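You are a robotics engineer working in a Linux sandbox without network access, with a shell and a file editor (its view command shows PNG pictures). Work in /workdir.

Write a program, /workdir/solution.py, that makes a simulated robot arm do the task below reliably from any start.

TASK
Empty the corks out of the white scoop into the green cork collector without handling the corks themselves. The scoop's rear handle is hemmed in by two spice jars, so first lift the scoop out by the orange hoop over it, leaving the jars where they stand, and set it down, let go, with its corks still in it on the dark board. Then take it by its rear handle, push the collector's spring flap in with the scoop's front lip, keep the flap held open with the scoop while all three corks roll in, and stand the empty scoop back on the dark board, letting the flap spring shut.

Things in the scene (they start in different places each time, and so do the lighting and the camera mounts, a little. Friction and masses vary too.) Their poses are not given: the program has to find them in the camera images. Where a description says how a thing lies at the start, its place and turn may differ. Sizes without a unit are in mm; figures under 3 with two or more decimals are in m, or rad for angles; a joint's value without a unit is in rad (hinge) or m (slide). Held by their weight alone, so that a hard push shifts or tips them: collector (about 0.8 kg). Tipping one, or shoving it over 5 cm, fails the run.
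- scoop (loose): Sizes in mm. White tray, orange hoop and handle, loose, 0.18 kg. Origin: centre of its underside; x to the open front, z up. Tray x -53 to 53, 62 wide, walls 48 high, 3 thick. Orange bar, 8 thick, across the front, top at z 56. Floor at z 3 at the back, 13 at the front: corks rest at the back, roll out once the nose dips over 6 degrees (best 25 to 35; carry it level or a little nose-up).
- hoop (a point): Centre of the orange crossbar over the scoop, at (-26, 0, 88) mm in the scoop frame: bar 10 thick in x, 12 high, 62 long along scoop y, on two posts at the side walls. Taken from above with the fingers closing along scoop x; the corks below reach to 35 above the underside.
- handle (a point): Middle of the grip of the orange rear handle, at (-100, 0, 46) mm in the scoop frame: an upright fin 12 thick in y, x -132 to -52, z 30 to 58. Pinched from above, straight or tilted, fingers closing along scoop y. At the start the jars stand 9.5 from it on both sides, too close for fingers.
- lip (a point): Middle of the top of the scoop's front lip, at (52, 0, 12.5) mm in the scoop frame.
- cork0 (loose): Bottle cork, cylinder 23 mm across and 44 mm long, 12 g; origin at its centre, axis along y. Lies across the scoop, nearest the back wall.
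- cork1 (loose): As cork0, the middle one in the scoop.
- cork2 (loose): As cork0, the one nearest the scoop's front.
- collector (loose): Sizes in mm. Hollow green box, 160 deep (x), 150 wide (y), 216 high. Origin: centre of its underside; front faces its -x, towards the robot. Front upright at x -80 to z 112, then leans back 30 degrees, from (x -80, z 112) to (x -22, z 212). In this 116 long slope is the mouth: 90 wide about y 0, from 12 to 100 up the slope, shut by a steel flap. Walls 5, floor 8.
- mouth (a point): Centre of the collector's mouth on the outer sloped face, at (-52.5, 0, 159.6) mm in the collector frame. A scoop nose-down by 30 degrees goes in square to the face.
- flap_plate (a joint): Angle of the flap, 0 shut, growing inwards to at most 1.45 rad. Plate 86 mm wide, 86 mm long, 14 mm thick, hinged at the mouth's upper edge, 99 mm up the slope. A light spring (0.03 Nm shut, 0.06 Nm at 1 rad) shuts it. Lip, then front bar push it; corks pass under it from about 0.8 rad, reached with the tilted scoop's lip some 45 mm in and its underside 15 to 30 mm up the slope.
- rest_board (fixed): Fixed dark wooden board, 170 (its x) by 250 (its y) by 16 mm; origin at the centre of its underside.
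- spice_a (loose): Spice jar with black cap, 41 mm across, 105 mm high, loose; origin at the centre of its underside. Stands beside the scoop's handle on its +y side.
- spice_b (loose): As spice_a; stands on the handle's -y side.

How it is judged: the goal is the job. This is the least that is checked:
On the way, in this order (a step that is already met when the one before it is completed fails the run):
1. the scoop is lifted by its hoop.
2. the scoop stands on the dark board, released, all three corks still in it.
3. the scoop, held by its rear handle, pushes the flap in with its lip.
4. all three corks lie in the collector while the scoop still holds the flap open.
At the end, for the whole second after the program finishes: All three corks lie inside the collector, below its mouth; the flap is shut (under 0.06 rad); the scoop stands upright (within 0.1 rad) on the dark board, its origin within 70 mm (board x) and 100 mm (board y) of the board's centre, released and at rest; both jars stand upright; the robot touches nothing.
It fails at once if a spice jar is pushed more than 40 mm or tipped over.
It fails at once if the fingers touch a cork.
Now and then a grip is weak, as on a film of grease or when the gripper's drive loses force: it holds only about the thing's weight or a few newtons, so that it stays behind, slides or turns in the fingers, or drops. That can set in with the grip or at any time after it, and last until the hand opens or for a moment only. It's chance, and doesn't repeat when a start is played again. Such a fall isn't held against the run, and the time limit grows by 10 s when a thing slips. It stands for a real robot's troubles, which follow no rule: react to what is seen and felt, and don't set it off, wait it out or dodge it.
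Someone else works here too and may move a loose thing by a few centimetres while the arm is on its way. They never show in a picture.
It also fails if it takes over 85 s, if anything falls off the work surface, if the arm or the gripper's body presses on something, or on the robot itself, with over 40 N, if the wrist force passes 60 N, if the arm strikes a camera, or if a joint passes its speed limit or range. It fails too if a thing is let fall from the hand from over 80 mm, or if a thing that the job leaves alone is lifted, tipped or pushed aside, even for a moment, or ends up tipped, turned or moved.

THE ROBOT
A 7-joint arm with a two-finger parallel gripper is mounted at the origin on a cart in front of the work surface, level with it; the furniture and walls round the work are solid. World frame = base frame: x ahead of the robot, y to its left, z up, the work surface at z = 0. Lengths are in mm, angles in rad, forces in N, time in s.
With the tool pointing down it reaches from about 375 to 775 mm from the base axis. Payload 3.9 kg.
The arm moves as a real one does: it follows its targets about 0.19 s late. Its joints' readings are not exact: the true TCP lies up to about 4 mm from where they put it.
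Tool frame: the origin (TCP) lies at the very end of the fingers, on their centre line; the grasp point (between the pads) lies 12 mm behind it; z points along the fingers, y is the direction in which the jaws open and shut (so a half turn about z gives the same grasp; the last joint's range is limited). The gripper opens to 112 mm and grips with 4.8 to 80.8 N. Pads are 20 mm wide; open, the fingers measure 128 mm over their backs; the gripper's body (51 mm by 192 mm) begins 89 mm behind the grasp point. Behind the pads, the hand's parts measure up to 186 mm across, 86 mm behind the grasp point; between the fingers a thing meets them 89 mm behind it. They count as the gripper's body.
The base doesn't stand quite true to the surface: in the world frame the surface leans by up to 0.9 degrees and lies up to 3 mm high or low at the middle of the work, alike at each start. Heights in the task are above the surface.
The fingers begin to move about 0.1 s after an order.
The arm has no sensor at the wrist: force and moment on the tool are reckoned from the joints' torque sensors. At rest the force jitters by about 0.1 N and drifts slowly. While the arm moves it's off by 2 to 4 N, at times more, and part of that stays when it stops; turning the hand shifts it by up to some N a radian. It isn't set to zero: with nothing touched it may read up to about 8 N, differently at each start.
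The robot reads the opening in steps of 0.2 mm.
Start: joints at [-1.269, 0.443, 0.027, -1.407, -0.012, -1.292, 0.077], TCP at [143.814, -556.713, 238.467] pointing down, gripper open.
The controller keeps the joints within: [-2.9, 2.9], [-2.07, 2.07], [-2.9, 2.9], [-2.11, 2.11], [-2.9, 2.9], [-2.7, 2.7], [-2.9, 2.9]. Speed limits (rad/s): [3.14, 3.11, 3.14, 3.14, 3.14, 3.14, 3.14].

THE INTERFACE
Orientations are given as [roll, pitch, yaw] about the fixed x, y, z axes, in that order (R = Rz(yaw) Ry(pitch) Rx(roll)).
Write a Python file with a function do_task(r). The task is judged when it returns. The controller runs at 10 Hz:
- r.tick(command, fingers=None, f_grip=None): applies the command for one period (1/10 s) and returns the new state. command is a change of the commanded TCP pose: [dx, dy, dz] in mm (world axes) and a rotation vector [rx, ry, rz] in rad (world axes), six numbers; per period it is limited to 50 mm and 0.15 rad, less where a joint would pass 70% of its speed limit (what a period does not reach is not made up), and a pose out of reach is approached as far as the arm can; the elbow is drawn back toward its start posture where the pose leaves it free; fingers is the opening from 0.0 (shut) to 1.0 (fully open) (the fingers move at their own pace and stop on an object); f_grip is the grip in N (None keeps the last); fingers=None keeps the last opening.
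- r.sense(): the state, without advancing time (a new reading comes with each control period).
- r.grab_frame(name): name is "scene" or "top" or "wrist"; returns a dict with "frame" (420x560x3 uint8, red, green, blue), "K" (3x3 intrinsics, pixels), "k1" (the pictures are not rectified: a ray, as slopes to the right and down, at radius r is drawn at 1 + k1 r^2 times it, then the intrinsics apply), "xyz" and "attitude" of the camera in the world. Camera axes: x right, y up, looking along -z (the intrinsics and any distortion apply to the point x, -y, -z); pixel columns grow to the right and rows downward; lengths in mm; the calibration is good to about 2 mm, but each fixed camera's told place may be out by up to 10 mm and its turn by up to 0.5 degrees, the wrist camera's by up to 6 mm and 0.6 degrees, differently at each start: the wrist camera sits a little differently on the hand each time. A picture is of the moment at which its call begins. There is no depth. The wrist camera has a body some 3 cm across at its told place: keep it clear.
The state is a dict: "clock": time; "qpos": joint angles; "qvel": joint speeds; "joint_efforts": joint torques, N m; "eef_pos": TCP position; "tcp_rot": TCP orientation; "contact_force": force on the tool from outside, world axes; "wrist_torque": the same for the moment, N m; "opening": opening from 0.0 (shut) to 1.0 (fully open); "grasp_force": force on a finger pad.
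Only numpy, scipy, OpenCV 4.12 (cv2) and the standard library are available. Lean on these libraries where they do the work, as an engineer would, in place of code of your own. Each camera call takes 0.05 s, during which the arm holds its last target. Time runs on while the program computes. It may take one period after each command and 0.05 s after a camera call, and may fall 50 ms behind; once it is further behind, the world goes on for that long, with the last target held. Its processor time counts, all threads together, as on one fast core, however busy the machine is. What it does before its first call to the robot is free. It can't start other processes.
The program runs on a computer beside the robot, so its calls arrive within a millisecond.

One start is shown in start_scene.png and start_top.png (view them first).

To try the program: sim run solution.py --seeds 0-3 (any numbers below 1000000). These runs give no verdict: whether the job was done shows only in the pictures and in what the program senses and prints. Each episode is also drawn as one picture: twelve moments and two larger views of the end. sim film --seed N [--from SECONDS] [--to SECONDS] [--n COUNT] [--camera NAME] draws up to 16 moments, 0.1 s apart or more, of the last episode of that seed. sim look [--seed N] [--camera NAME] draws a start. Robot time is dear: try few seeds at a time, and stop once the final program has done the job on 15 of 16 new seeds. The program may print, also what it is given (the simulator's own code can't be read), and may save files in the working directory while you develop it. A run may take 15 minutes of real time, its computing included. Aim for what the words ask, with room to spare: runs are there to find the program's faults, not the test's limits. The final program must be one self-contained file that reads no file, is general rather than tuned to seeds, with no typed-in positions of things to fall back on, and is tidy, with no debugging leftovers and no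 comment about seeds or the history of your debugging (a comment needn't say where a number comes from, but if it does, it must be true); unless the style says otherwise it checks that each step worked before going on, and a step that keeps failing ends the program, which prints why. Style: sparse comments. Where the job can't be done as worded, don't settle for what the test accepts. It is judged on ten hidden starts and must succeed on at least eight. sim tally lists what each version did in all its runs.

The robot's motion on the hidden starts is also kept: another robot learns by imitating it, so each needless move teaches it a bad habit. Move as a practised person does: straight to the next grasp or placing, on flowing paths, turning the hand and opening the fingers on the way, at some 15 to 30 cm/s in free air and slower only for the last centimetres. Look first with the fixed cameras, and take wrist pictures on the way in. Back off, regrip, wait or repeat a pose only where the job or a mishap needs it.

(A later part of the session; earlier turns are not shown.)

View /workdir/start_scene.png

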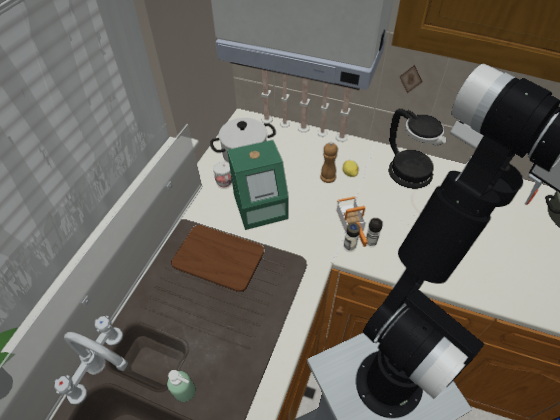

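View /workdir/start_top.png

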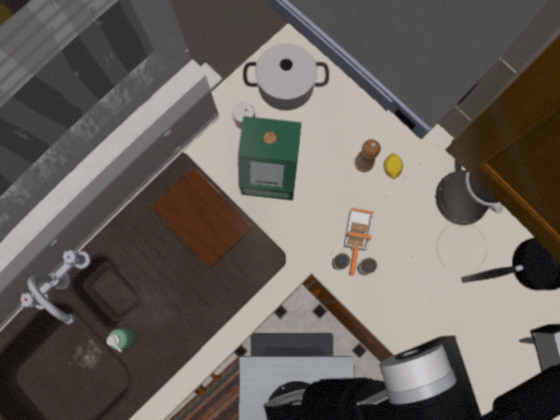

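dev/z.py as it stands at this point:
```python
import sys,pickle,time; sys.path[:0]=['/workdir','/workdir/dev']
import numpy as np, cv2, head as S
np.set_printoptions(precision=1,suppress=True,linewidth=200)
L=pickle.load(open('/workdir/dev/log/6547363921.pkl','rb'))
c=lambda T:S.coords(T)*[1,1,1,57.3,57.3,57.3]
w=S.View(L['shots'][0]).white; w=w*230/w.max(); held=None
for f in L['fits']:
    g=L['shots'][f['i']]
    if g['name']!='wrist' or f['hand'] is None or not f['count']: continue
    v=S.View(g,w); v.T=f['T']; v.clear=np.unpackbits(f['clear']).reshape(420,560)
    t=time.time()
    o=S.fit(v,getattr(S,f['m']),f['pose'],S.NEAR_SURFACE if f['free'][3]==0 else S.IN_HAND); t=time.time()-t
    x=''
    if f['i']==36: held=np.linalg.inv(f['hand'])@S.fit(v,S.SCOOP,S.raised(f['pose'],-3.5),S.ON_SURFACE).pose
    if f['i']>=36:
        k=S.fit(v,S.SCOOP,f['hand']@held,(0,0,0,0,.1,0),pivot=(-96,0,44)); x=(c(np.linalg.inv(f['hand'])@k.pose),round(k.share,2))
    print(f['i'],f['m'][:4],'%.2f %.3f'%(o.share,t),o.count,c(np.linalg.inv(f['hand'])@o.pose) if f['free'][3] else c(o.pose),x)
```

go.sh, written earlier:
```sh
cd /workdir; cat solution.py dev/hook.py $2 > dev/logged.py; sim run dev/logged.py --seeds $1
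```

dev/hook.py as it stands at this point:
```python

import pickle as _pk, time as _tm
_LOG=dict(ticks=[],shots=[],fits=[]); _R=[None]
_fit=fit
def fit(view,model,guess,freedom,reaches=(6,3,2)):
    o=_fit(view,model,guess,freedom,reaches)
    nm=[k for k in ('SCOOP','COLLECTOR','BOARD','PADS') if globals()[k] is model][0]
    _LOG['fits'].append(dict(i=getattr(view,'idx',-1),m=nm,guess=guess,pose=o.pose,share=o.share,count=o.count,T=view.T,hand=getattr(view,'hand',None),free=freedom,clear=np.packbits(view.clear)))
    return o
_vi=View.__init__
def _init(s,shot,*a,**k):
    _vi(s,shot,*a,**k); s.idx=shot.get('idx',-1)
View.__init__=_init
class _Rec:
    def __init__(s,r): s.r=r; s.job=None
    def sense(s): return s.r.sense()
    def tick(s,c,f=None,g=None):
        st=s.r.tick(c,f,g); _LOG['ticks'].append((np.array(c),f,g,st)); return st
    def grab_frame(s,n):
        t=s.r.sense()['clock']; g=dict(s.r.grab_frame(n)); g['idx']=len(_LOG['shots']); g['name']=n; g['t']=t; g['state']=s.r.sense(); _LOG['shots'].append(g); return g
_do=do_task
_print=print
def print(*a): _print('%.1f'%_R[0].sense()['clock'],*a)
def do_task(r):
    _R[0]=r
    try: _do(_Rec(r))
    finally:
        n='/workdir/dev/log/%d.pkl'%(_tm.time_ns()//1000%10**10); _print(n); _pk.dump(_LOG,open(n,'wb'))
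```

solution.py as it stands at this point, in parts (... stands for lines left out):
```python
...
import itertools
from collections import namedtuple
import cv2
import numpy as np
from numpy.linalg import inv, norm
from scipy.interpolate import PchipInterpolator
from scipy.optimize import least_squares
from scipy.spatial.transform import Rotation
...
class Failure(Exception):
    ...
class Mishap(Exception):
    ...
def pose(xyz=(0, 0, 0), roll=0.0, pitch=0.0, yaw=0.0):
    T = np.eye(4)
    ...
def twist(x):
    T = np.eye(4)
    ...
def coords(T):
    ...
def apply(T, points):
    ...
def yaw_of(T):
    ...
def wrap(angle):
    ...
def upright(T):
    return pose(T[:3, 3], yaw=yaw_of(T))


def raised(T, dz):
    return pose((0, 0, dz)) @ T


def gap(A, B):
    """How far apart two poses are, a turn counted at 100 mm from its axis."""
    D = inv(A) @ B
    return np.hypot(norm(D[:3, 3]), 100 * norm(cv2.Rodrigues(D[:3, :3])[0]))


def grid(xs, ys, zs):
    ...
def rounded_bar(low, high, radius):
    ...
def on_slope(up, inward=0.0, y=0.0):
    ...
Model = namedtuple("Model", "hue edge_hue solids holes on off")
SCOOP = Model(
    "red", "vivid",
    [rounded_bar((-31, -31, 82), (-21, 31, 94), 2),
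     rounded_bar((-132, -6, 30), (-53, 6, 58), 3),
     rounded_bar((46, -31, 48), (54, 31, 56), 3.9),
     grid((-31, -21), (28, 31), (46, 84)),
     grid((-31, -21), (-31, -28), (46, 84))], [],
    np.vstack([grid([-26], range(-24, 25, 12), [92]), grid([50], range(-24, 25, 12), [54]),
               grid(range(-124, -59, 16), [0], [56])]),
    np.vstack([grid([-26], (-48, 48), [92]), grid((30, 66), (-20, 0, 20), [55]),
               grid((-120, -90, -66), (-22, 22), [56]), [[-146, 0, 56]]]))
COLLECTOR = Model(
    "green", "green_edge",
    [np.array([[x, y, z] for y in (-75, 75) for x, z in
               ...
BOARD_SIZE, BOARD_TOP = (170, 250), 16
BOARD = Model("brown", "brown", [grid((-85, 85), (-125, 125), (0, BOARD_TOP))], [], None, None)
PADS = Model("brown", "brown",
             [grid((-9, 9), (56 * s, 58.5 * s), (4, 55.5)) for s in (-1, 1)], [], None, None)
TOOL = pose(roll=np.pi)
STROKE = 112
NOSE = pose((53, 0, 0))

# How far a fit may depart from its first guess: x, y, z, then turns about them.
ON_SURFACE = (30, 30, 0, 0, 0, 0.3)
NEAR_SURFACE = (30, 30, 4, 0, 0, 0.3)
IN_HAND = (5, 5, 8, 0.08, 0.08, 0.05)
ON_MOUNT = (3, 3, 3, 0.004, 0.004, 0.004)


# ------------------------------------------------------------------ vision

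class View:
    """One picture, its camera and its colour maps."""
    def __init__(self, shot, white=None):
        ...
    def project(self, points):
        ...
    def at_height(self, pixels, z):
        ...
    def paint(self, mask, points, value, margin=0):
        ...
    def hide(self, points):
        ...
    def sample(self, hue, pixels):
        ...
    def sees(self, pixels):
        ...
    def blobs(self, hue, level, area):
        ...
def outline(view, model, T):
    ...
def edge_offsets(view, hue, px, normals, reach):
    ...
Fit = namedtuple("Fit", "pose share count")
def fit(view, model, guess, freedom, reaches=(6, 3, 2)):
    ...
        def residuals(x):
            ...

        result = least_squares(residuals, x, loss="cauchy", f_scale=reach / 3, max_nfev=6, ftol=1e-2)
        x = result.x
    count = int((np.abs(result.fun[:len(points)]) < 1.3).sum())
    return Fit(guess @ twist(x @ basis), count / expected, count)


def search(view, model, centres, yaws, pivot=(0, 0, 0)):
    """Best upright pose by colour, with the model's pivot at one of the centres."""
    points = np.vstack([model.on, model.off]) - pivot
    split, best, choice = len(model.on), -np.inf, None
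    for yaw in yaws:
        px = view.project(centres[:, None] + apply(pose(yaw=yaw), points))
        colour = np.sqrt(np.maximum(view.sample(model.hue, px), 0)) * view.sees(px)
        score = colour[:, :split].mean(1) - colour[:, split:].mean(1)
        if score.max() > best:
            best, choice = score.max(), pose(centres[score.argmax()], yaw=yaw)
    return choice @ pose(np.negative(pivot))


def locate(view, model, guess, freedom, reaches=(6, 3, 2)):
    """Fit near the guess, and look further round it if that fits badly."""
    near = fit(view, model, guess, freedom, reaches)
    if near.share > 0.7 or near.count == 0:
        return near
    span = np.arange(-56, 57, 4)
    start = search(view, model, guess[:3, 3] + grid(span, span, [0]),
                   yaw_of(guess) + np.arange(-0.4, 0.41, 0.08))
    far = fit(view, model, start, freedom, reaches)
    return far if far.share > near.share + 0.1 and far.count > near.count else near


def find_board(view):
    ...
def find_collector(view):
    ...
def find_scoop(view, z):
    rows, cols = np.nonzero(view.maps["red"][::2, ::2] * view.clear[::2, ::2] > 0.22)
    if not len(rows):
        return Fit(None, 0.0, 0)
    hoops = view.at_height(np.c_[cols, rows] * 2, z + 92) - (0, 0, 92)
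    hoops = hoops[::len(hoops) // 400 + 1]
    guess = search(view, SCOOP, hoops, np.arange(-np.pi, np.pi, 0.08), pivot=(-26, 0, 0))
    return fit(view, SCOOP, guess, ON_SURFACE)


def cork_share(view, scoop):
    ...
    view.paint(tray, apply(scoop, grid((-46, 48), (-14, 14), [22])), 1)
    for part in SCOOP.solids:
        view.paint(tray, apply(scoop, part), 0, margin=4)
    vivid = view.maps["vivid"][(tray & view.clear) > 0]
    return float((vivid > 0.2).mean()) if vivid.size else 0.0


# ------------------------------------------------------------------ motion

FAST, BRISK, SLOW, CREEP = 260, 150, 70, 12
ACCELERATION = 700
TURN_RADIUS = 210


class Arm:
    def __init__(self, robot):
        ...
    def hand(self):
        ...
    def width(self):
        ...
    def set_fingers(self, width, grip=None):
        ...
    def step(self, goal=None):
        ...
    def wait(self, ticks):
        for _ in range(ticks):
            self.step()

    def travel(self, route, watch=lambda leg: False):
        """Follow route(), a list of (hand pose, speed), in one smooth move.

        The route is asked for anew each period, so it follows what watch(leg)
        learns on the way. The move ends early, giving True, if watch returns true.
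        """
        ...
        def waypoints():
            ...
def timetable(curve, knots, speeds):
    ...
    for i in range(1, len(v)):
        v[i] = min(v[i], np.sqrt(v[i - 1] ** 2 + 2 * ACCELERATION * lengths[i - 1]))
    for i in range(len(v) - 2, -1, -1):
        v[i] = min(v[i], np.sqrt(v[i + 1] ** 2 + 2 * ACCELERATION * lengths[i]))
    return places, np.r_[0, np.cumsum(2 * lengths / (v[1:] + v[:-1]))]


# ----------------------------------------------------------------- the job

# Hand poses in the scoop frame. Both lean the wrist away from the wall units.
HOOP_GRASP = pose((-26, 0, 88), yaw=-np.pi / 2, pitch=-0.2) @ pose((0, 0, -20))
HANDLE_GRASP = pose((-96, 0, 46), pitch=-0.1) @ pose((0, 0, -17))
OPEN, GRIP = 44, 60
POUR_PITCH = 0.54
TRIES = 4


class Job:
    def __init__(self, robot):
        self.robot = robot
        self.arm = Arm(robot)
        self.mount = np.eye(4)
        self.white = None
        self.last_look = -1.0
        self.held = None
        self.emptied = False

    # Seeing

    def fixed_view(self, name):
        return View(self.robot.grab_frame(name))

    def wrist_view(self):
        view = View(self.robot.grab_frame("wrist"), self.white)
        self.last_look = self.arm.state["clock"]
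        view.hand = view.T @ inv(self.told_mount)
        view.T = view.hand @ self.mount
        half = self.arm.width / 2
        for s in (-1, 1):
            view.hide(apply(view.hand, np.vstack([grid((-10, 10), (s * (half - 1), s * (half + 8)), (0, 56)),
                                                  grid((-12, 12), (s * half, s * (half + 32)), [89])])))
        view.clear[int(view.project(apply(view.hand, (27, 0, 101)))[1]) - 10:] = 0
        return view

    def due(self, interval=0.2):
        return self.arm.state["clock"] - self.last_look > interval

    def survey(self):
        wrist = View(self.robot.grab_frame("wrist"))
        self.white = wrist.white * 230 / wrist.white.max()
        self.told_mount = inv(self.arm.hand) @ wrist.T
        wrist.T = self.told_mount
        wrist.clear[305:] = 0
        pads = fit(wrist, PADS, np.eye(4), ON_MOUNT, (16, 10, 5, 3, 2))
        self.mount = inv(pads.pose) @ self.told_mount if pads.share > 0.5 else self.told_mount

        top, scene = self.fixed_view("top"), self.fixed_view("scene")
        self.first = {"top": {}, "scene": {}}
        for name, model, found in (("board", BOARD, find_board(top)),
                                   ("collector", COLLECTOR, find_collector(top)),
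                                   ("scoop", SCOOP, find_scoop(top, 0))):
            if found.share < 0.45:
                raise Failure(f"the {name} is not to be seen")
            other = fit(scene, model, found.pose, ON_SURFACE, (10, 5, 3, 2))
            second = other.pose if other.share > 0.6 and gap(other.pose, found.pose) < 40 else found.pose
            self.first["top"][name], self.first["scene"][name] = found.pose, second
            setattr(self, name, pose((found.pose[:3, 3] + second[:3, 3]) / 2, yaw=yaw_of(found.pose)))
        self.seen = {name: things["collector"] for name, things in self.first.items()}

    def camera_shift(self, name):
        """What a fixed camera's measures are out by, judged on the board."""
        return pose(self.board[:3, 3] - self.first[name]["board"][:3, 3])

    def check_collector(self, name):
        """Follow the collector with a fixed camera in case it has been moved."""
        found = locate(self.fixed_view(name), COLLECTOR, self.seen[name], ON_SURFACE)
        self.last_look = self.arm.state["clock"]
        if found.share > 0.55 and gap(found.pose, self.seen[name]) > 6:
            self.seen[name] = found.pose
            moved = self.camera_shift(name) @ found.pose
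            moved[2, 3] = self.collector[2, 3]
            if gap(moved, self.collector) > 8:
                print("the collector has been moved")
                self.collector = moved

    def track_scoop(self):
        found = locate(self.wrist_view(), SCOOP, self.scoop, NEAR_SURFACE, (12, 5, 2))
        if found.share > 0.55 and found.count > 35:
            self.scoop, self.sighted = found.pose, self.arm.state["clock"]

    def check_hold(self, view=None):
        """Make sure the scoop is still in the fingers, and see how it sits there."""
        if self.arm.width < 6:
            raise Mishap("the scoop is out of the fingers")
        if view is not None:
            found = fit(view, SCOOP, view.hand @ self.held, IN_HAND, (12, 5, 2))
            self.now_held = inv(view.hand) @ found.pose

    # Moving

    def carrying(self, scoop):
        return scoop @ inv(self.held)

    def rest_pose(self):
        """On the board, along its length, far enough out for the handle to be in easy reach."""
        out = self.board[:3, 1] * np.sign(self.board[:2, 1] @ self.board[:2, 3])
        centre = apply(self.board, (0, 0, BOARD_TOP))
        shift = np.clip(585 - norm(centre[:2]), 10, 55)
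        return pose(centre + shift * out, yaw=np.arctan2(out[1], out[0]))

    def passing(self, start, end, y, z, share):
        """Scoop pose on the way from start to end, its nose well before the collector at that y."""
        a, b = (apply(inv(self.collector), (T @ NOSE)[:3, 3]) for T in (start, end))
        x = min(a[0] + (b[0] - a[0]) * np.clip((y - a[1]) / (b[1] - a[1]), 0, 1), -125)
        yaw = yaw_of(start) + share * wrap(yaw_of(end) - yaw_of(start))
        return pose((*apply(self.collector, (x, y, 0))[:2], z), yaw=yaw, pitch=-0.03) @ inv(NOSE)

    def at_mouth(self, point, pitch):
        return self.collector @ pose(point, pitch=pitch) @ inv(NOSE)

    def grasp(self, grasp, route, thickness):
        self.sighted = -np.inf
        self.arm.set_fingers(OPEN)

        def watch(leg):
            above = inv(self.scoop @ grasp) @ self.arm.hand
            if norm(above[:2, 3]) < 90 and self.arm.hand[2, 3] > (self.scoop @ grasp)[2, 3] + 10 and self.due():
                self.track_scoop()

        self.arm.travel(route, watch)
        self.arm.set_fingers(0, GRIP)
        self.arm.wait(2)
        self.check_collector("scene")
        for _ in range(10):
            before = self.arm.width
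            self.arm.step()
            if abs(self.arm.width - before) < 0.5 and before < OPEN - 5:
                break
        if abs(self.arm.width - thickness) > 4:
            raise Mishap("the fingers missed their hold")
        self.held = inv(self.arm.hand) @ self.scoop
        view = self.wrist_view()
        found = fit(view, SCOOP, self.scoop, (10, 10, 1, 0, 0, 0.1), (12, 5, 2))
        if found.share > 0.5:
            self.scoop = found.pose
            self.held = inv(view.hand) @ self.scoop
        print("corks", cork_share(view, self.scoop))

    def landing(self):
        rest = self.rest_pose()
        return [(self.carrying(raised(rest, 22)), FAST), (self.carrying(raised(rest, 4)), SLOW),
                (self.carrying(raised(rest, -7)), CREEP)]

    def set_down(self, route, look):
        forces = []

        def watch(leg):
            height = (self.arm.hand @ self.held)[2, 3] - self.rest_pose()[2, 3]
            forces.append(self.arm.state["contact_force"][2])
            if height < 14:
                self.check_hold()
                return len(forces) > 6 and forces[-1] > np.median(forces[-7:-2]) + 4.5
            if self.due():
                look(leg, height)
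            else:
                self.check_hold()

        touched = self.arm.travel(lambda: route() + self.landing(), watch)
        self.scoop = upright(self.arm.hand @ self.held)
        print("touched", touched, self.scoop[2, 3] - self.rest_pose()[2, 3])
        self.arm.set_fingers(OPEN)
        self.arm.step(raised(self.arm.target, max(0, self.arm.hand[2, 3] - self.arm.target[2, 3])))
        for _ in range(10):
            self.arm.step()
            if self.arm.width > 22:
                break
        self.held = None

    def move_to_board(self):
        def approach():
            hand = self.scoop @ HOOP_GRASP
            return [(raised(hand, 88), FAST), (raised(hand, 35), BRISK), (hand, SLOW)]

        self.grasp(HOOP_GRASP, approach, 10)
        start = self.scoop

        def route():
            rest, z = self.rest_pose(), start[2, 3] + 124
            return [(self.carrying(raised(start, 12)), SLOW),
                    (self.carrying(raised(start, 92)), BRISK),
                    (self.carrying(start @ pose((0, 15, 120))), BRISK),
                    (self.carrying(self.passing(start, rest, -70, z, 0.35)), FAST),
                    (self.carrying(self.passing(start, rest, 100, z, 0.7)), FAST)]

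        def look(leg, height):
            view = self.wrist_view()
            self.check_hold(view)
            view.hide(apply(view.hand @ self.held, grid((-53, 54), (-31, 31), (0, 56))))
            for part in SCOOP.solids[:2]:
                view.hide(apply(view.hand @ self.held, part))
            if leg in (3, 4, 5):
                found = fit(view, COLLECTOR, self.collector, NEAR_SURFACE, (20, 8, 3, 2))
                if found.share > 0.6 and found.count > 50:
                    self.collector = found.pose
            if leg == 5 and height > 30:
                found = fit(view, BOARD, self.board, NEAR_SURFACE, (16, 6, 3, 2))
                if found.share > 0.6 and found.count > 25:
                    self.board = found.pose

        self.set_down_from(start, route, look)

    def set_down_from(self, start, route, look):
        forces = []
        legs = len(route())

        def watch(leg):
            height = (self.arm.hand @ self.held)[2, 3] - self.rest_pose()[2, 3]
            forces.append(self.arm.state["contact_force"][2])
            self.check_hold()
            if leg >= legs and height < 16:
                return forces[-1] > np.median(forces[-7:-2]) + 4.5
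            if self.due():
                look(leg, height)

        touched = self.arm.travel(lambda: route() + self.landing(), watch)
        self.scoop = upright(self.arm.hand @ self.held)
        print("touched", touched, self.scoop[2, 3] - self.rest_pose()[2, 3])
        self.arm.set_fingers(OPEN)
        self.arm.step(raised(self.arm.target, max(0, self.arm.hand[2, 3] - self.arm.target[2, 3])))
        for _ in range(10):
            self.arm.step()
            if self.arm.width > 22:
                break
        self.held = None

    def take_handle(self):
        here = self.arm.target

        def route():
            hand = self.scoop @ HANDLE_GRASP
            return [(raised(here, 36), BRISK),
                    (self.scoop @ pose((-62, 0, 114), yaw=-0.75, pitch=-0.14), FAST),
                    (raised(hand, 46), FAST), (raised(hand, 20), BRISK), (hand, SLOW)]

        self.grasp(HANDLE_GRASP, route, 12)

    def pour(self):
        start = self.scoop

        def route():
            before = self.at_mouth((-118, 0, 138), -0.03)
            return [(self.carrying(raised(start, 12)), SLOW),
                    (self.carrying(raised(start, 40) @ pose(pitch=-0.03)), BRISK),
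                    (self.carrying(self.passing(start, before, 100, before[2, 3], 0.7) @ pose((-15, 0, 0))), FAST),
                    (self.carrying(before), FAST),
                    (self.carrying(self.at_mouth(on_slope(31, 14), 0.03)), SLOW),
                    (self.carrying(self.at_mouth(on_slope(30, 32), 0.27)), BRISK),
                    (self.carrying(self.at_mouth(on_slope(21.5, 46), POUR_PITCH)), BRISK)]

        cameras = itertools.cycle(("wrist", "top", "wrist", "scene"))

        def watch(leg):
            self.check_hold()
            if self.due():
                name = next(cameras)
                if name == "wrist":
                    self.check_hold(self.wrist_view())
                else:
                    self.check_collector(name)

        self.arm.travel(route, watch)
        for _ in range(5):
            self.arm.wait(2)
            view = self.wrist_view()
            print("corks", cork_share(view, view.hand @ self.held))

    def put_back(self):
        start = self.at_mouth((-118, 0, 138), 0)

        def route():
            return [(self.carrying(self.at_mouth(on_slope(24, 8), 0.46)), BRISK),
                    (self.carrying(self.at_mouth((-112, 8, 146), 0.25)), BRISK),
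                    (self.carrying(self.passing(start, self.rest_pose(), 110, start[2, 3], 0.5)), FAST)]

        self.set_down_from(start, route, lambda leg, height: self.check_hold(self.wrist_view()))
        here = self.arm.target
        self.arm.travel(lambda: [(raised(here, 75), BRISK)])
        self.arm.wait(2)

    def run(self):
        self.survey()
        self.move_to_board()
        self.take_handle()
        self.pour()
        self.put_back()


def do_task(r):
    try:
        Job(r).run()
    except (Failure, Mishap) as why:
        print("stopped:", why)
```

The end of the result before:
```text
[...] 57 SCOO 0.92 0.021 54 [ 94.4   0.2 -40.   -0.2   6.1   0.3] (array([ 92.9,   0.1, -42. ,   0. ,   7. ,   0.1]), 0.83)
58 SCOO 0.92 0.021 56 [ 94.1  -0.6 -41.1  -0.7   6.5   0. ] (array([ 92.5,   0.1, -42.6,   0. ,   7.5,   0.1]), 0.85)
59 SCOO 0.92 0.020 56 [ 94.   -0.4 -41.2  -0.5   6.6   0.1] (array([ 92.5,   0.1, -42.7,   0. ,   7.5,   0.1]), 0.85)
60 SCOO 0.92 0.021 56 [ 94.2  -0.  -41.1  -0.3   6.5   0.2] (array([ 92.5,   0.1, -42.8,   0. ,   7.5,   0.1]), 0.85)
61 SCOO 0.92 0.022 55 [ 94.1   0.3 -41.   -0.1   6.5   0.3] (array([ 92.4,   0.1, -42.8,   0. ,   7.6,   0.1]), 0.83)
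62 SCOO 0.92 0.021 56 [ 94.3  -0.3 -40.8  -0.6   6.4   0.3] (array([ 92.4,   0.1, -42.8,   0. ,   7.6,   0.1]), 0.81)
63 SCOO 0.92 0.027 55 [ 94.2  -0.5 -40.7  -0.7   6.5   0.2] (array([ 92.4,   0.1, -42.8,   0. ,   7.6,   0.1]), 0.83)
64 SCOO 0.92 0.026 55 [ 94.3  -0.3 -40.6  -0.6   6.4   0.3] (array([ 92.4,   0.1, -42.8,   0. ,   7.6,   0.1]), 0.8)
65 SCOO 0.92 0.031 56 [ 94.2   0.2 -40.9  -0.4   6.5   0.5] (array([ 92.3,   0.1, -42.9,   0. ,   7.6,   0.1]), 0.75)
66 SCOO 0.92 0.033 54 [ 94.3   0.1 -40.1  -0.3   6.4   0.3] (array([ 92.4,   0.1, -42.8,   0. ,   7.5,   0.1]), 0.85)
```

```bash
cd /workdir; cat >> dev/z.py <<'E'
f0=[f for f in L['fits'] if f['i']==51][0]; g0=L['shots'][51]
M=np.linalg.inv(S.View(g0).T)@f0['T']; Hh=np.linalg.inv(S.View(g0).T)@f0['hand']
C=S.pose((704.2,19.9,-2),yaw=np.radians(-16.1)); F=S.pose((-80,0,112),pitch=np.radians(30))
print('---')
for i in range(43,62):
    g=L['shots'][i]
    if g['name']!='wrist': continue
    v=S.View(g,w); H=v.T@Hh; v.T=v.T@M; v.clear=np.unpackbits(f0['clear']).reshape(420,560)
    k=S.fit(v,S.SCOOP,H@held,(0,0,0,0,.1,0),(12,5,2),pivot=(-96,0,44))
    for p in ([S.grid((-53,54),(-31,31),(0,56))]+S.SCOOP.solids[:2]): v.hide(S.apply(k.pose,p))
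    cc=S.fit(v,S.COLLECTOR,C,S.ON_SURFACE,(12,5,2))
    print(i,round(g['t'],2),c(np.linalg.inv(H)@k.pose)[4].round(2),'nose n,y,u',c(np.linalg.inv(C@F)@k.pose@S.NOSE),c(cc.pose),round(cc.share,2),cc.count)
E
python3 dev/z.py | sed -n '/---/,$p'; sim film --seed 0 --from 15.2 --to 18.6 --n 12 --camera wrist
```

View /workdir/pics/part_0_0.png

```text
---
43 14.47 5.59 nose n,y,u [-61.4  41.7  -5.9  -3.5 -31.9   7.9] [705.2  19.8  -2.    0.    0.  -15.2] 1.0 13
45 14.93 5.57 nose n,y,u [-31.4  -4.    8.1  -0.1 -31.5   0.3] [704.7  19.4  -2.    0.    0.  -15.6] 1.0 26
47 15.43 5.59 nose n,y,u [ -2.2  -4.2  21.3  -0.1 -30.    0.2] [703.7  19.3  -2.    0.    0.  -15.5] 0.97 35
49 15.97 5.61 nose n,y,u [ 25.6  -2.1  28.8  -0.3 -22.7   0.2] [702.7  19.4  -2.    0.    0.  -15.6] 0.71 35
51 16.48 5.73 nose n,y,u [40.8 -1.4 22.5 -0.3 -6.1  0.1] [708.   17.5  -2.    0.    0.  -15.2] 0.52 32
52 16.82 7.51 nose n,y,u [46.  -1.2 12.8 -0.1  2.3  0.3] [707.4  17.3  -2.    0.    0.  -15.4] 0.46 33
53 17.07 7.95 nose n,y,u [43.9 -0.4 12.1 -0.1  3.2  0.3] [707.1  16.7  -2.    0.    0.  -15.2] 0.55 38
54 17.32 7.9 nose n,y,u [44.5 -1.1 12.4 -0.2  3.2  0.2] [707.6  17.6  -2.    0.    0.  -15.5] 0.49 35
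55 17.57 7.87 nose n,y,u [45.1 -1.5 12.7 -0.2  3.1  0.2] [707.5  18.   -2.    0.    0.  -15.5] 0.46 33
56 17.82 7.85 nose n,y,u [45.6 -1.5 12.8 -0.2  3.1  0.2] [707.4  17.3  -2.    0.    0.  -15.4] 0.45 32
57 18.07 7.04 nose n,y,u [45.2 -2.3 12.5 -0.3  2.3  0.1] [706.6  16.6  -2.    0.    0.  -14.5] 0.49 34
58 18.32 7.45 nose n,y,u [28.2 -5.8 13.6 -0.4  0.7  0. ] [707.3  18.1  -2.    0.    0.  -15.4] 0.58 31
59 18.57 7.46 nose n,y,u [ 0.5 -4.8 13.4 -0.4 -3.5  0. ] [707.7  18.3  -2.    0.    0.  -15.1] 0.87 13
60 18.82 7.53 nose n,y,u [-25.   -1.1   7.3  -0.2  -8.5   0. ] [704.2  19.9  -2.    0.    0.  -16.1] 0.0 0
61 19.07 7.57 nose n,y,u [-42.5   9.8   4.8  -1.  -15.2   1.6] [704.2  19.9  -2.    0.    0.  -16.1] 0.0 0
picture: /workdir/pics/part_1_0.png
```

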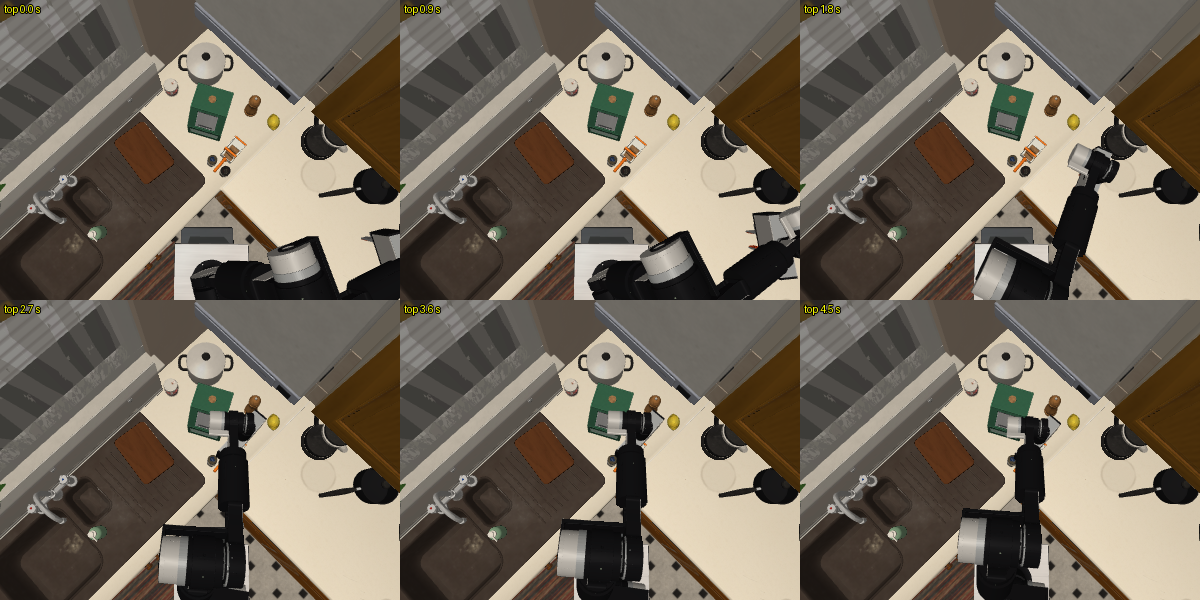

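```bash
cd /workdir; python3 - <<'E'
s=open('dev/head.py').read()
def rep(a,b):
    global s
    assert s.count(a)==1,a
    s=s.replace(a,b)
rep('IN_HAND = (5, 5, 8, 0.08, 0.08, 0.05)\n','')
rep('''    rows, cols = np.nonzero(view.maps["red"][::2, ::2] * view.clear[::2, ::2] > 0.22)
''','''    red = (view.maps["red"] * view.clear)[::2, ::2]
    rows, cols = np.nonzero(red > max(0.15, 0.75 * np.partition(red.ravel(), -30)[-30]))
''')
rep('''    return fit(view, SCOOP, guess, ON_SURFACE)''','''    return fit(view, SCOOP, guess, ON_SURFACE, (10, 5, 3, 2))''')
rep('FAST, BRISK, SLOW, CREEP = 260, 150, 70, 12','FAST, BRISK, SLOW, GENTLE, CREEP = 260, 160, 80, 35, 14')
rep('''            self.step()

    def travel''','''            self.step()

    def settle_here(self):
        """Take the hand's pose as the target if the arm could not follow."""
        if gap(self.hand, self.target) > 6:
            self.target = self.hand

    def travel''')
s+='''# ----------------------------------------------------------------- the job

# hand is the hand's pose in the scoop frame; slip is how the scoop can give way, about the pinch.
Grasp = namedtuple("Grasp", "hand pinch thickness slip clearance")


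def hoop_grasp(side):
    """Leaning to the scoop's left keeps the wrist away from the wall units."""
    hand = pose((-26, 0, 88), yaw=side * np.pi / 2, pitch=side * 0.2) @ pose((0, 0, -20))
    return Grasp(hand, (-26, 0, 88), 10, (0, 4, 10, 0, 0, 0), 156)


HANDLE_GRASP = Grasp(pose((-96, 0, 46), pitch=-0.1) @ pose((0, 0, -17)),
                     (-96, 0, 44), 12, (0, 0, 0, 0, 0.2, 0), 112)
OPEN, GRIP, LIGHT_GRIP = 44, 80, 5
LEVEL, POUR_PITCH = -0.03, 0.54
LEVELLING = 0.12
MISHAPS_ALLOWED = 4


class Job:
    def __init__(self, robot):
        self.robot = robot
        self.arm = Arm(robot)
        self.last_look = self.sighted = -np.inf
        self.collector_points = 0
        self.grasp = None
        self.held = self.first_held = None
        self.droop = 0.0
        self.lifted_from = None
        self.parked = self.pouring_begun = self.emptied = False

    # Seeing

    def due(self, interval=0.2):
        return self.arm.state["clock"] - self.last_look > interval

    def fixed_view(self, name):
        self.last_look = self.arm.state["clock"]
        return View(self.robot.grab_frame(name))

    def wrist_view(self):
        self.last_look = self.arm.state["clock"]
        view = View(self.robot.grab_frame("wrist"), self.white)
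        view.hand = view.T @ inv(self.told_mount)
        view.T = view.hand @ self.mount
        half = self.arm.width / 2
        for s in (-1, 1):
            finger = np.vstack([grid((-10, 10), (s * (half - 1), s * (half + 8)), (0, 56)),
                                grid((-12, 12), (s * half, s * (half + 32)), [89])])
            view.hide(apply(view.hand, finger))
        view.clear[int(view.project(apply(view.hand, (27, 0, 101)))[1]) - 10:] = 0
        return view

    def calibrate_wrist(self):
        """Find how the camera sits on the hand from where it sees the open pads."""
        view = View(self.robot.grab_frame("wrist"))
        self.white = view.white * 230 / view.white.max()
        self.told_mount = view.T = inv(self.arm.hand) @ view.T
        view.clear[305:] = 0
        pads = fit(view, PADS, np.eye(4), ON_MOUNT, (16, 10, 5, 3, 2))
        self.mount = inv(pads.pose) @ self.told_mount if pads.share > 0.5 else self.told_mount

    def survey(self):
        top, scene = self.fixed_view("top"), self.fixed_view("scene")

        def from_both(name, model, found):
            if found.share < 0.45:
                raise Failure(f"the {name} is not to be seen")
            other = fit(scene, model, found.pose, ON_SURFACE, (10, 5, 3, 2))
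            agree = other.share > 0.6 and gap(other.pose, found.pose) < 40
            seen = {"top": found.pose, "scene": other.pose if agree else found.pose}
            return pose((seen["top"][:3, 3] + seen["scene"][:3, 3]) / 2, yaw=yaw_of(found.pose)), seen

        self.board, self.board_seen = from_both("board", BOARD, find_board(top))
        self.collector, self.collector_seen = from_both("collector", COLLECTOR, find_collector(top))
        self.scoop, _ = from_both("scoop", SCOOP, find_scoop(top, 0))
        self.shut_flap = flap_light(top, self.collector_seen["top"])

    def check_collector(self, camera):
        """Follow the collector with a fixed camera, whose error is judged on the board."""
        view = self.fixed_view(camera)
        found = locate(view, COLLECTOR, self.collector_seen[camera], ON_SURFACE)
        if found.share > 0.55:
            moved = gap(found.pose, self.collector_seen[camera]) > 6
            error = self.board[:3, 3] - self.board_seen[camera][:3, 3]
            place = pose((*error[:2], self.collector[2, 3])) @ found.pose
            if moved:
                print("the collector has been moved")
                self.collector_seen[camera] = found.pose
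            if not self.collector_points or moved and gap(place, self.collector) > 8:
                self.collector = place
        return view

    def track_scoop(self):
        freedom = ON_SURFACE if self.parked else NEAR_SURFACE
        found = locate(self.wrist_view(), SCOOP, self.scoop, freedom, (12, 5, 2))
        if found.share > 0.55 and found.count > 30:
            if gap(found.pose, self.scoop) > 22:
                print("the scoop has been moved")
            self.scoop, self.sighted = found.pose, self.arm.state["clock"]

    def feel_hold(self):
        if self.arm.width < self.grasp.thickness / 2:
            raise Mishap("the scoop has left the fingers")

    def see_hold(self, follow=True):
        """See how the scoop sits in the fingers; gives the picture with the scoop masked out."""
        view = self.wrist_view()
        pinch, slip = self.grasp.pinch, self.grasp.slip
        found = fit(view, SCOOP, view.hand @ self.held, slip, (12, 5, 2), pinch)
        if found.share < 0.55:
            shifts = ([pose(pitch=a) for a in np.arange(0, 1.5, 0.12)] if self.grasp is HANDLE_GRASP
                      else [pose((0, 0, -d)) for d in (8, 16)])
            guesses = [view.hand @ self.first_held @ pose(pinch) @ s @ inv(pose(pinch)) for s in shifts]
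            guess = max(guesses, key=lambda T: colour_score(view, SCOOP, apply(T, SCOOP.on[None]),
                                                            apply(T, SCOOP.off[None]))[0])
            found = fit(view, SCOOP, guess, slip, (20, 8, 3, 2), pinch)
        if follow and found.share > 0.5:
            self.held = inv(view.hand) @ found.pose
            self.droop = max(0.0, self.turned() - LEVELLING)
        view.cork = cork_share(view, found.pose)
        for part in [grid((-53, 54), (-33, 33), (0, 56))] + SCOOP.solids[:2]:
            view.hide(apply(found.pose, part))
        return view

    def turned(self):
        return coords(inv(self.first_held) @ self.held)[4]

    def slid(self):
        return norm((self.held @ NOSE - self.first_held @ NOSE)[:3, 3])

    def check_lift(self):
        """While the scoop is still over its place, any give in the grip is a reason to grip anew."""
        if self.slid() > 4 or self.arm.state["grasp_force"] < GRIP / 4:
            raise Mishap("the grip gives way")

    # Poses

    def carrying(self, scoop):
        """Hand pose that brings the held scoop there; a turn too big to level out is left to hang."""
        hanging = pose((-56 * np.sin(self.droop), 0, 0), pitch=self.droop)
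        return scoop @ NOSE @ hanging @ inv(NOSE) @ inv(self.held)

    def rest_pose(self):
        """On the board, along its length, far enough out for the handle to be in easy reach."""
        out = self.board[:3, 1] * np.sign(self.board[:2, 1] @ self.board[:2, 3])
        centre = apply(self.board, (0, 0, BOARD_TOP))
        shift = np.clip(590 - norm(centre[:2]), 15, 55)
        return pose(centre + shift * out, yaw=np.arctan2(out[1], out[0]))

    def on_board(self):
        x, y, _ = (inv(self.board) @ self.scoop)[:3, 3]
        return abs(x) < 55 and abs(y) < 85

    def nose_by_collector(self, scoop):
        return (inv(self.collector) @ scoop @ NOSE)[:3, 3]

    def passing(self, start, end, y, z, margin=45):
        """Scoop pose between start and end, its nose at that y of the collector and clear of its front."""
        a, b = self.nose_by_collector(start), self.nose_by_collector(end)
        share = np.clip((y - a[1]) / (b[1] - a[1]), 0, 1)
        x = min(a[0] + share * (b[0] - a[0]), -80 - margin)
        yaw = yaw_of(start) + share * wrap(yaw_of(end) - yaw_of(start))
        return pose((*apply(self.collector, (x, y, 0))[:2], z), yaw=yaw, pitch=LEVEL) @ inv(NOSE)

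    def way_to_board(self, start, z):
        """Poses that lead past whatever part of the collector lies between start and the board."""
        rest, y = self.rest_pose(), self.nose_by_collector(start)[1]
        return [self.passing(start, rest, side, z) for side in (-70, 100) if y < side - 30]

    def at_mouth(self, point, pitch):
        return self.collector @ pose(point, pitch=pitch) @ inv(NOSE)

    # Steps

    def take(self, grasp):
        here = self.arm.target
        aside = inv(self.scoop @ grasp.hand) @ here
        far = norm(aside[:2, 3]) > 15 or abs(yaw_of(aside)) > 0.2
        low = here[2, 3] < self.scoop[2, 3] + grasp.clearance - 10

        def route():
            hand = self.scoop @ grasp.hand
            last = [(raised(hand, 20), BRISK), (hand, SLOW)]
            if not far:
                return last[here[2, 3] < hand[2, 3] + 35:]
            top = self.scoop[2, 3] + grasp.clearance
            if not low:
                return [(raised(hand, top - hand[2, 3]), FAST)] + last
            halfway = between(here, hand)
            return [(raised(here, top - 8 - here[2, 3]), BRISK),
                    (raised(halfway, top - halfway[2, 3]), FAST),
                    (raised(hand, top - 36 - hand[2, 3]), FAST)] + last

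        def watch(_):
            offset = self.arm.hand[:3, 3] - (self.scoop @ grasp.hand)[:3, 3]
            if norm(offset[:2]) < 90 and offset[2] > 10 and self.due():
                self.track_scoop()
                if norm(offset) < 60 and self.arm.state["clock"] - self.sighted > 1:
                    raise Mishap("the scoop is not where it was")

        self.arm.set_fingers(OPEN)
        self.arm.travel(route, watch)
        self.arm.set_fingers(0, GRIP)
        self.arm.wait(2)
        self.check_collector("top" if self.parked else "scene")
        for _ in range(12):
            before = self.arm.width
            self.arm.step()
            if self.arm.width < 20 and (self.arm.state["grasp_force"] > GRIP / 2 or before < self.arm.width + 0.3):
                break
        self.arm.settle_here()
        view = self.wrist_view()
        found = fit(view, SCOOP, self.scoop, ON_SURFACE, (12, 5, 2))
        if abs(self.arm.width - grasp.thickness) > 4 or found.share < 0.45:
            raise Mishap("the fingers missed their hold")
        self.scoop = self.lifted_from = found.pose
        self.held = self.first_held = inv(view.hand) @ found.pose
        self.grasp = grasp
        return cork_share(view, self.scoop)

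    def set_down(self, place, way=list, look=lambda leg: None):
        """Carry the scoop along way(), a list of (scoop pose, speed), and stand it at place()."""
        forces = []
        lead = len(way())
        above = (self.arm.hand @ self.held @ NOSE)[2, 3] - place()[2, 3]
        descent = [(dz, speed) for dz, speed in ((24, FAST), (5, SLOW), (-8, CREEP))
                   if lead or dz < above - 4 or dz < 0]

        def route():
            stops = way() + [(raised(place(), dz), speed) for dz, speed in descent]
            return [(self.carrying(scoop), speed) for scoop, speed in stops]

        def watch(leg):
            self.feel_hold()
            forces.append(self.arm.state["contact_force"][2])
            height = (self.arm.hand @ self.held @ NOSE)[2, 3] - place()[2, 3]
            if leg >= lead and height < 18:
                return len(forces) > 3 and forces[-1] - np.median(forces[-7:-2]) > (4.5 if height < 7 else 9)
            if self.due():
                look(leg)

        touched = self.arm.travel(route, watch)
        rest = self.arm.hand[2, 3] - self.arm.target[2, 3]
        if self.droop:
            self.lay_flat(place())
        self.scoop = upright(self.arm.hand @ self.held) if not self.droop else place()
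        if not touched:
            self.scoop[2, 3] = place()[2, 3]
        self.release(max(0, rest))
        return touched

    def lay_flat(self, place):
        """With the hanging scoop's nose on the board, let it turn back in a light grip."""
        pinch = self.grasp.pinch
        hand = self.arm.target
        nose = hand @ self.held @ NOSE
        lever = np.subtract(pinch, NOSE[:3, 3])
        moves = [apply(nose @ pose(pitch=-a), lever) - apply(nose, lever)
                 for a in np.linspace(0, self.droop, 5)[1:]]
        self.arm.set_fingers(0, LIGHT_GRIP)
        self.arm.travel(lambda: [(pose(move) @ hand, SLOW) for move in moves])
        self.arm.wait(2)

    def release(self, ease=0):
        self.arm.set_fingers(OPEN)
        self.arm.step(raised(self.arm.target, ease))
        for _ in range(10):
            if self.arm.width > 15:
                break
            self.arm.step()
        self.grasp = self.lifted_from = None
        self.droop = 0.0
        self.sighted = self.arm.state["clock"]

    def move_to_board(self):
        turn = wrap(yaw_of(self.scoop) - np.arctan2(self.scoop[1, 3], self.scoop[0, 3]))
        self.take(hoop_grasp(-1 if -1.0 < turn < 2.2 else 1))
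        start = self.scoop
        lift = [(raised(start, 10), SLOW), (raised(start, 92), BRISK), (start @ pose((0, 15, 120)), BRISK)]
        vias = len(self.way_to_board(start, 0))

        def way():
            rest = self.rest_pose()
            return lift + [(self.passing(start, rest, y, start[2, 3] + 124), FAST) for y in (-70, 100)[2 - vias:]]

        def look(leg):
            view = self.see_hold()
            if leg < 2:
                return self.check_lift()
            self.lifted_from = None
            found = fit(view, COLLECTOR, self.collector, NEAR_SURFACE, (20, 8, 3, 2))
            if found.share > 0.6 and found.count > max(55, self.collector_points):
                self.collector, self.collector_points = found.pose, found.count
            if leg >= 3 + vias:
                found = fit(view, BOARD, self.board, NEAR_SURFACE, (16, 6, 3, 2))
                if found.share > 0.6 and found.count > 20:
                    self.board = found.pose

        if self.set_down(self.rest_pose, way, look):
            print("DBG board z", self.board[2, 3], self.scoop[2, 3] - BOARD_TOP)
            self.board[2, 3] = self.scoop[2, 3] - BOARD_TOP
        self.parked = True

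    def pour(self):
        cork = self.take(HANDLE_GRASP)
        print("DBG cork", cork)
        if cork < 0.4 and not self.pouring_begun:
            self.release()
            raise Failure("a cork has left the scoop and may not be handled")
        start = self.scoop

        def route():
            before = self.at_mouth((-114, 0, 138), LEVEL)
            stops = [(raised(start, 13), GENTLE),
                     (raised(start, 42) @ pose(pitch=LEVEL), BRISK),
                     (self.passing(start, before, 100, before[2, 3], margin=60), FAST),
                     (before, FAST),
                     (self.at_mouth(on_slope(31, 14), 0.03), SLOW),
                     (self.at_mouth(on_slope(29.5, 32), 0.27), BRISK),
                     (self.at_mouth(on_slope(21, 46), POUR_PITCH), BRISK)]
            return [(self.carrying(scoop), speed) for scoop, speed in stops]

        cameras = itertools.cycle(("top", "wrist"))

        def watch(leg):
            self.feel_hold()
            if leg < 2:
                self.see_hold()
                return self.check_lift()
            self.lifted_from = None
            self.pouring_begun |= leg > 4
            if leg > 4 or not self.due():
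                return
            if leg < 4 and next(cameras) == "top":
                self.check_collector("top")
                return
            view = self.see_hold()
            if self.droop and leg < 4:
                raise Mishap("the scoop has turned in the fingers")
            found = fit(view, COLLECTOR, self.collector, ON_SURFACE, (14, 5, 2))
            if found.share > 0.8 and found.count > 20:
                self.collector = found.pose

        self.arm.travel(route, watch)
        self.wait_until_empty()

    def wait_until_empty(self):
        """Hold the flap open until the corks are down; tip further if one stays behind."""
        for pitch in (POUR_PITCH + 0.1, POUR_PITCH + 0.18, None):
            for _ in range(5):
                self.arm.wait(2)
                self.feel_hold()
                if self.see_hold(follow=False).cork < 0.04:
                    self.emptied = True
                    return self.arm.wait(6)
            if pitch:
                print("a cork stays behind: tipping further")
                self.arm.travel(lambda: [(self.carrying(self.at_mouth(on_slope(17, 48), pitch)), BRISK)])

    def put_back(self):
        self.see_hold()
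        before = self.at_mouth((-114, 0, 138), 0)

        def way():
            return [(self.at_mouth(on_slope(25, 8), 0.47), BRISK),
                    (self.at_mouth((-112, 6, 146), 0.27), BRISK),
                    (self.passing(before, self.rest_pose(), 110, before[2, 3]), FAST)]

        self.set_down(self.rest_pose, way, lambda leg: self.see_hold(follow=leg > 0))

    def recover(self):
        """Get the scoop standing and out of the hand, and find it again."""
        if self.grasp and self.arm.width > self.grasp.thickness / 2:
            start, source = upright(self.arm.hand @ self.held), self.lifted_from
            if source is not None:
                self.set_down(lambda: source, look=lambda leg: self.see_hold())
            else:
                stops = [(T, FAST) for T in self.way_to_board(start, self.collector[2, 3] + 138)]
                self.set_down(self.rest_pose, lambda: stops, lambda leg: self.see_hold())
            self.arm.wait(1)
        else:
            if self.grasp:
                self.scoop = upright(self.arm.hand @ self.held)
            self.release()
            self.arm.wait(2)
        if not self.find_again():
            here = self.arm.target
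            self.arm.travel(lambda: [(raised(here, max(200 - here[2, 3], 20)), BRISK)])
            self.arm.wait(2)
            if not self.find_again():
                raise Failure("the scoop is not to be found standing")
        self.parked = self.parked and self.on_board()

    def find_again(self):
        for view, points in ((self.wrist_view(), 40), (self.fixed_view("top"), 22)):
            found = max((find_scoop(view, z) for z in (self.collector[2, 3], self.rest_pose()[2, 3])),
                        key=lambda f: f.count)
            if found.share > 0.7 and found.count > points:
                self.scoop, self.sighted = found.pose, self.arm.state["clock"]
                return True
        return False

    def finish(self):
        """Draw the hand clear and look at the result."""
        here = self.arm.target
        self.arm.travel(lambda: [(raised(here, 75), BRISK)])
        self.arm.wait(1)
        view = self.wrist_view()
        found = locate(view, SCOOP, self.scoop, ON_SURFACE, (12, 5, 2))
        self.scoop = found.pose
        if found.share < 0.55 or not self.on_board():
            raise Mishap("the scoop does not stand on the board")
        if not self.emptied or cork_share(view, self.scoop) > 0.08:
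            self.emptied = False
            raise Mishap("a cork is still in the scoop")
        flap = flap_light(self.check_collector("top"), self.collector_seen["top"]) / self.shut_flap
        print("DBG flap", flap)
        if not 0.6 < flap < 1.6:
            raise Failure("the flap does not look shut")

    def run(self):
        self.calibrate_wrist()
        self.survey()
        trouble = None
        for _ in range(MISHAPS_ALLOWED + 1):
            try:
                if trouble:
                    self.recover()
                if not self.parked:
                    self.move_to_board()
                if not self.emptied:
                    self.pour()
                    self.put_back()
                return self.finish()
            except Mishap as mishap:
                trouble = mishap
                print("mishap:", mishap)
        raise Failure(f"too many mishaps, the last: {trouble}")


def do_task(r):
    try:
        Job(r).run()
        print("done: the scoop is emptied and back on the board")
    except Failure as why:
        print("stopped:", why)
'''
rep('''def gap(A, B):''','''def between(A, B):
    D = inv(A) @ B
    return A @ twist(np.r_[D[:3, 3], cv2.Rodrigues(D[:3, :3])[0].ravel()] / 2)


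def gap(A, B):''')
a=s.index('def search('); b=s.index('def locate(')
s=s[:a]+'''def colour_score(view, model, on, off):
    """For each row of points, how much more of the model's colour lies at on than at off."""
    on, off = (np.sqrt(np.maximum(view.sample(model.hues[0], px), 0)) * view.sees(px)
               for px in (view.project(on), view.project(off)))
    return on.mean(1) - off.mean(1)


def search(view, model, centres, yaws, pivot=(0, 0, 0)):
    """Best upright pose by colour, with the model's pivot at one of the centres."""
    turns = [pose(yaw=yaw) @ pose(np.negative(pivot)) for yaw in yaws]
    scores = np.array([colour_score(view, model, centres[:, None] + apply(T, model.on),
                                    centres[:, None] + apply(T, model.off)) for T in turns])
    turn, centre = np.unravel_index(scores.argmax(), scores.shape)
    return pose(centres[centre]) @ turns[turn]


'''+s[b:]
rep('''# ------------------------------------------------------------------ motion''','''def flap_light(view, collector):
    points = apply(collector, [on_slope(up, 4, y) for up in (35, 50, 65) for y in (-25, 0, 25)])
    return float(np.median(view.sample("light", view.project(points[None]))))


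# ------------------------------------------------------------------ motion''')
open('solution.py','w').write(s)
h=open('dev/hook.py').read().replace("reaches=(6,3,2)):","*a,**k):").replace("freedom,reaches)","freedom,*a,**k)")
open('dev/hook.py','w').write(h)
E
sh dev/go.sh 0-3
```

```text
seed 0: ran (22.62 s, 0.42 s of it while the program computed)
  peaks (forces smoothed over 0.04 s; joint_speed as a share of its limit): {'wrist_N': 23.18, 'joint_speed': 0.47}
  printed:
    9.1 DBG board z 3.0206445238819564 3.7164271178330637
    12.2 DBG cork 0.5750757938407531
    21.3 the collector has been moved
    21.3 DBG flap 0.9928834056638396
    21.3 done: the scoop is emptied and back on the board
    /workdir/dev/log/6908139478.pkl
seed 1: ran (22.42 s, 0.57 s of it while the program computed)
  peaks (forces smoothed over 0.04 s; joint_speed as a share of its limit): {'wrist_N': 25.06, 'joint_speed': 0.48}
  printed:
    8.8 DBG board z 3.8915077603766726 3.5635408505484776
    12.0 DBG cork 0.5802890079558369
    21.1 the collector has been moved
    21.1 DBG flap 1.0110881532119045
    21.1 done: the scoop is emptied and back on the board
    /workdir/dev/log/6913672904.pkl
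seed 2: ran (22.12 s, 0.53 s of it while the program computed)
  peaks (forces smoothed over 0.04 s; joint_speed as a share of its limit): {'wrist_N': 21.54, 'joint_speed': 0.44}
  printed:
    8.8 DBG board z 1.8378710696457876 2.3907387830250997
    11.9 DBG cork 0.5902686762778506
    20.8 the collector has been moved
    20.8 DBG flap 0.9934691230056024
    20.8 done: the scoop is emptied and back on the board
    /workdir/dev/log/6927135454.pkl
seed 3: ran (22.38 s, 0.63 s of it while the program computed)
  peaks (forces smoothed over 0.04 s; joint_speed as a share of its limit): {'wrist_N': 22.39, 'joint_speed': 0.45}; upsets: ['collector was moved 25 mm at 6.2 s']
  printed:
    9.0 DBG board z 2.5963323471101423 3.56803129643356
    11.9 the collector has been moved
    12.1 DBG cork 0.5788732394366197
    21.0 the collector has been moved
    21.0 DBG flap 0.9907038457009015
    21.0 done: the scoop is emptied and back on the board
    /workdir/dev/log/6917189258.pkl
seed 0 drawn, picture: /workdir/pics/film_18_0.png
seed 1 drawn, picture: /workdir/pics/film_18_1.png
seed 2 drawn, picture: /workdir/pics/film_18_2.png
seed 3 drawn, picture: /workdir/pics/film_18_3.png
4 run
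```

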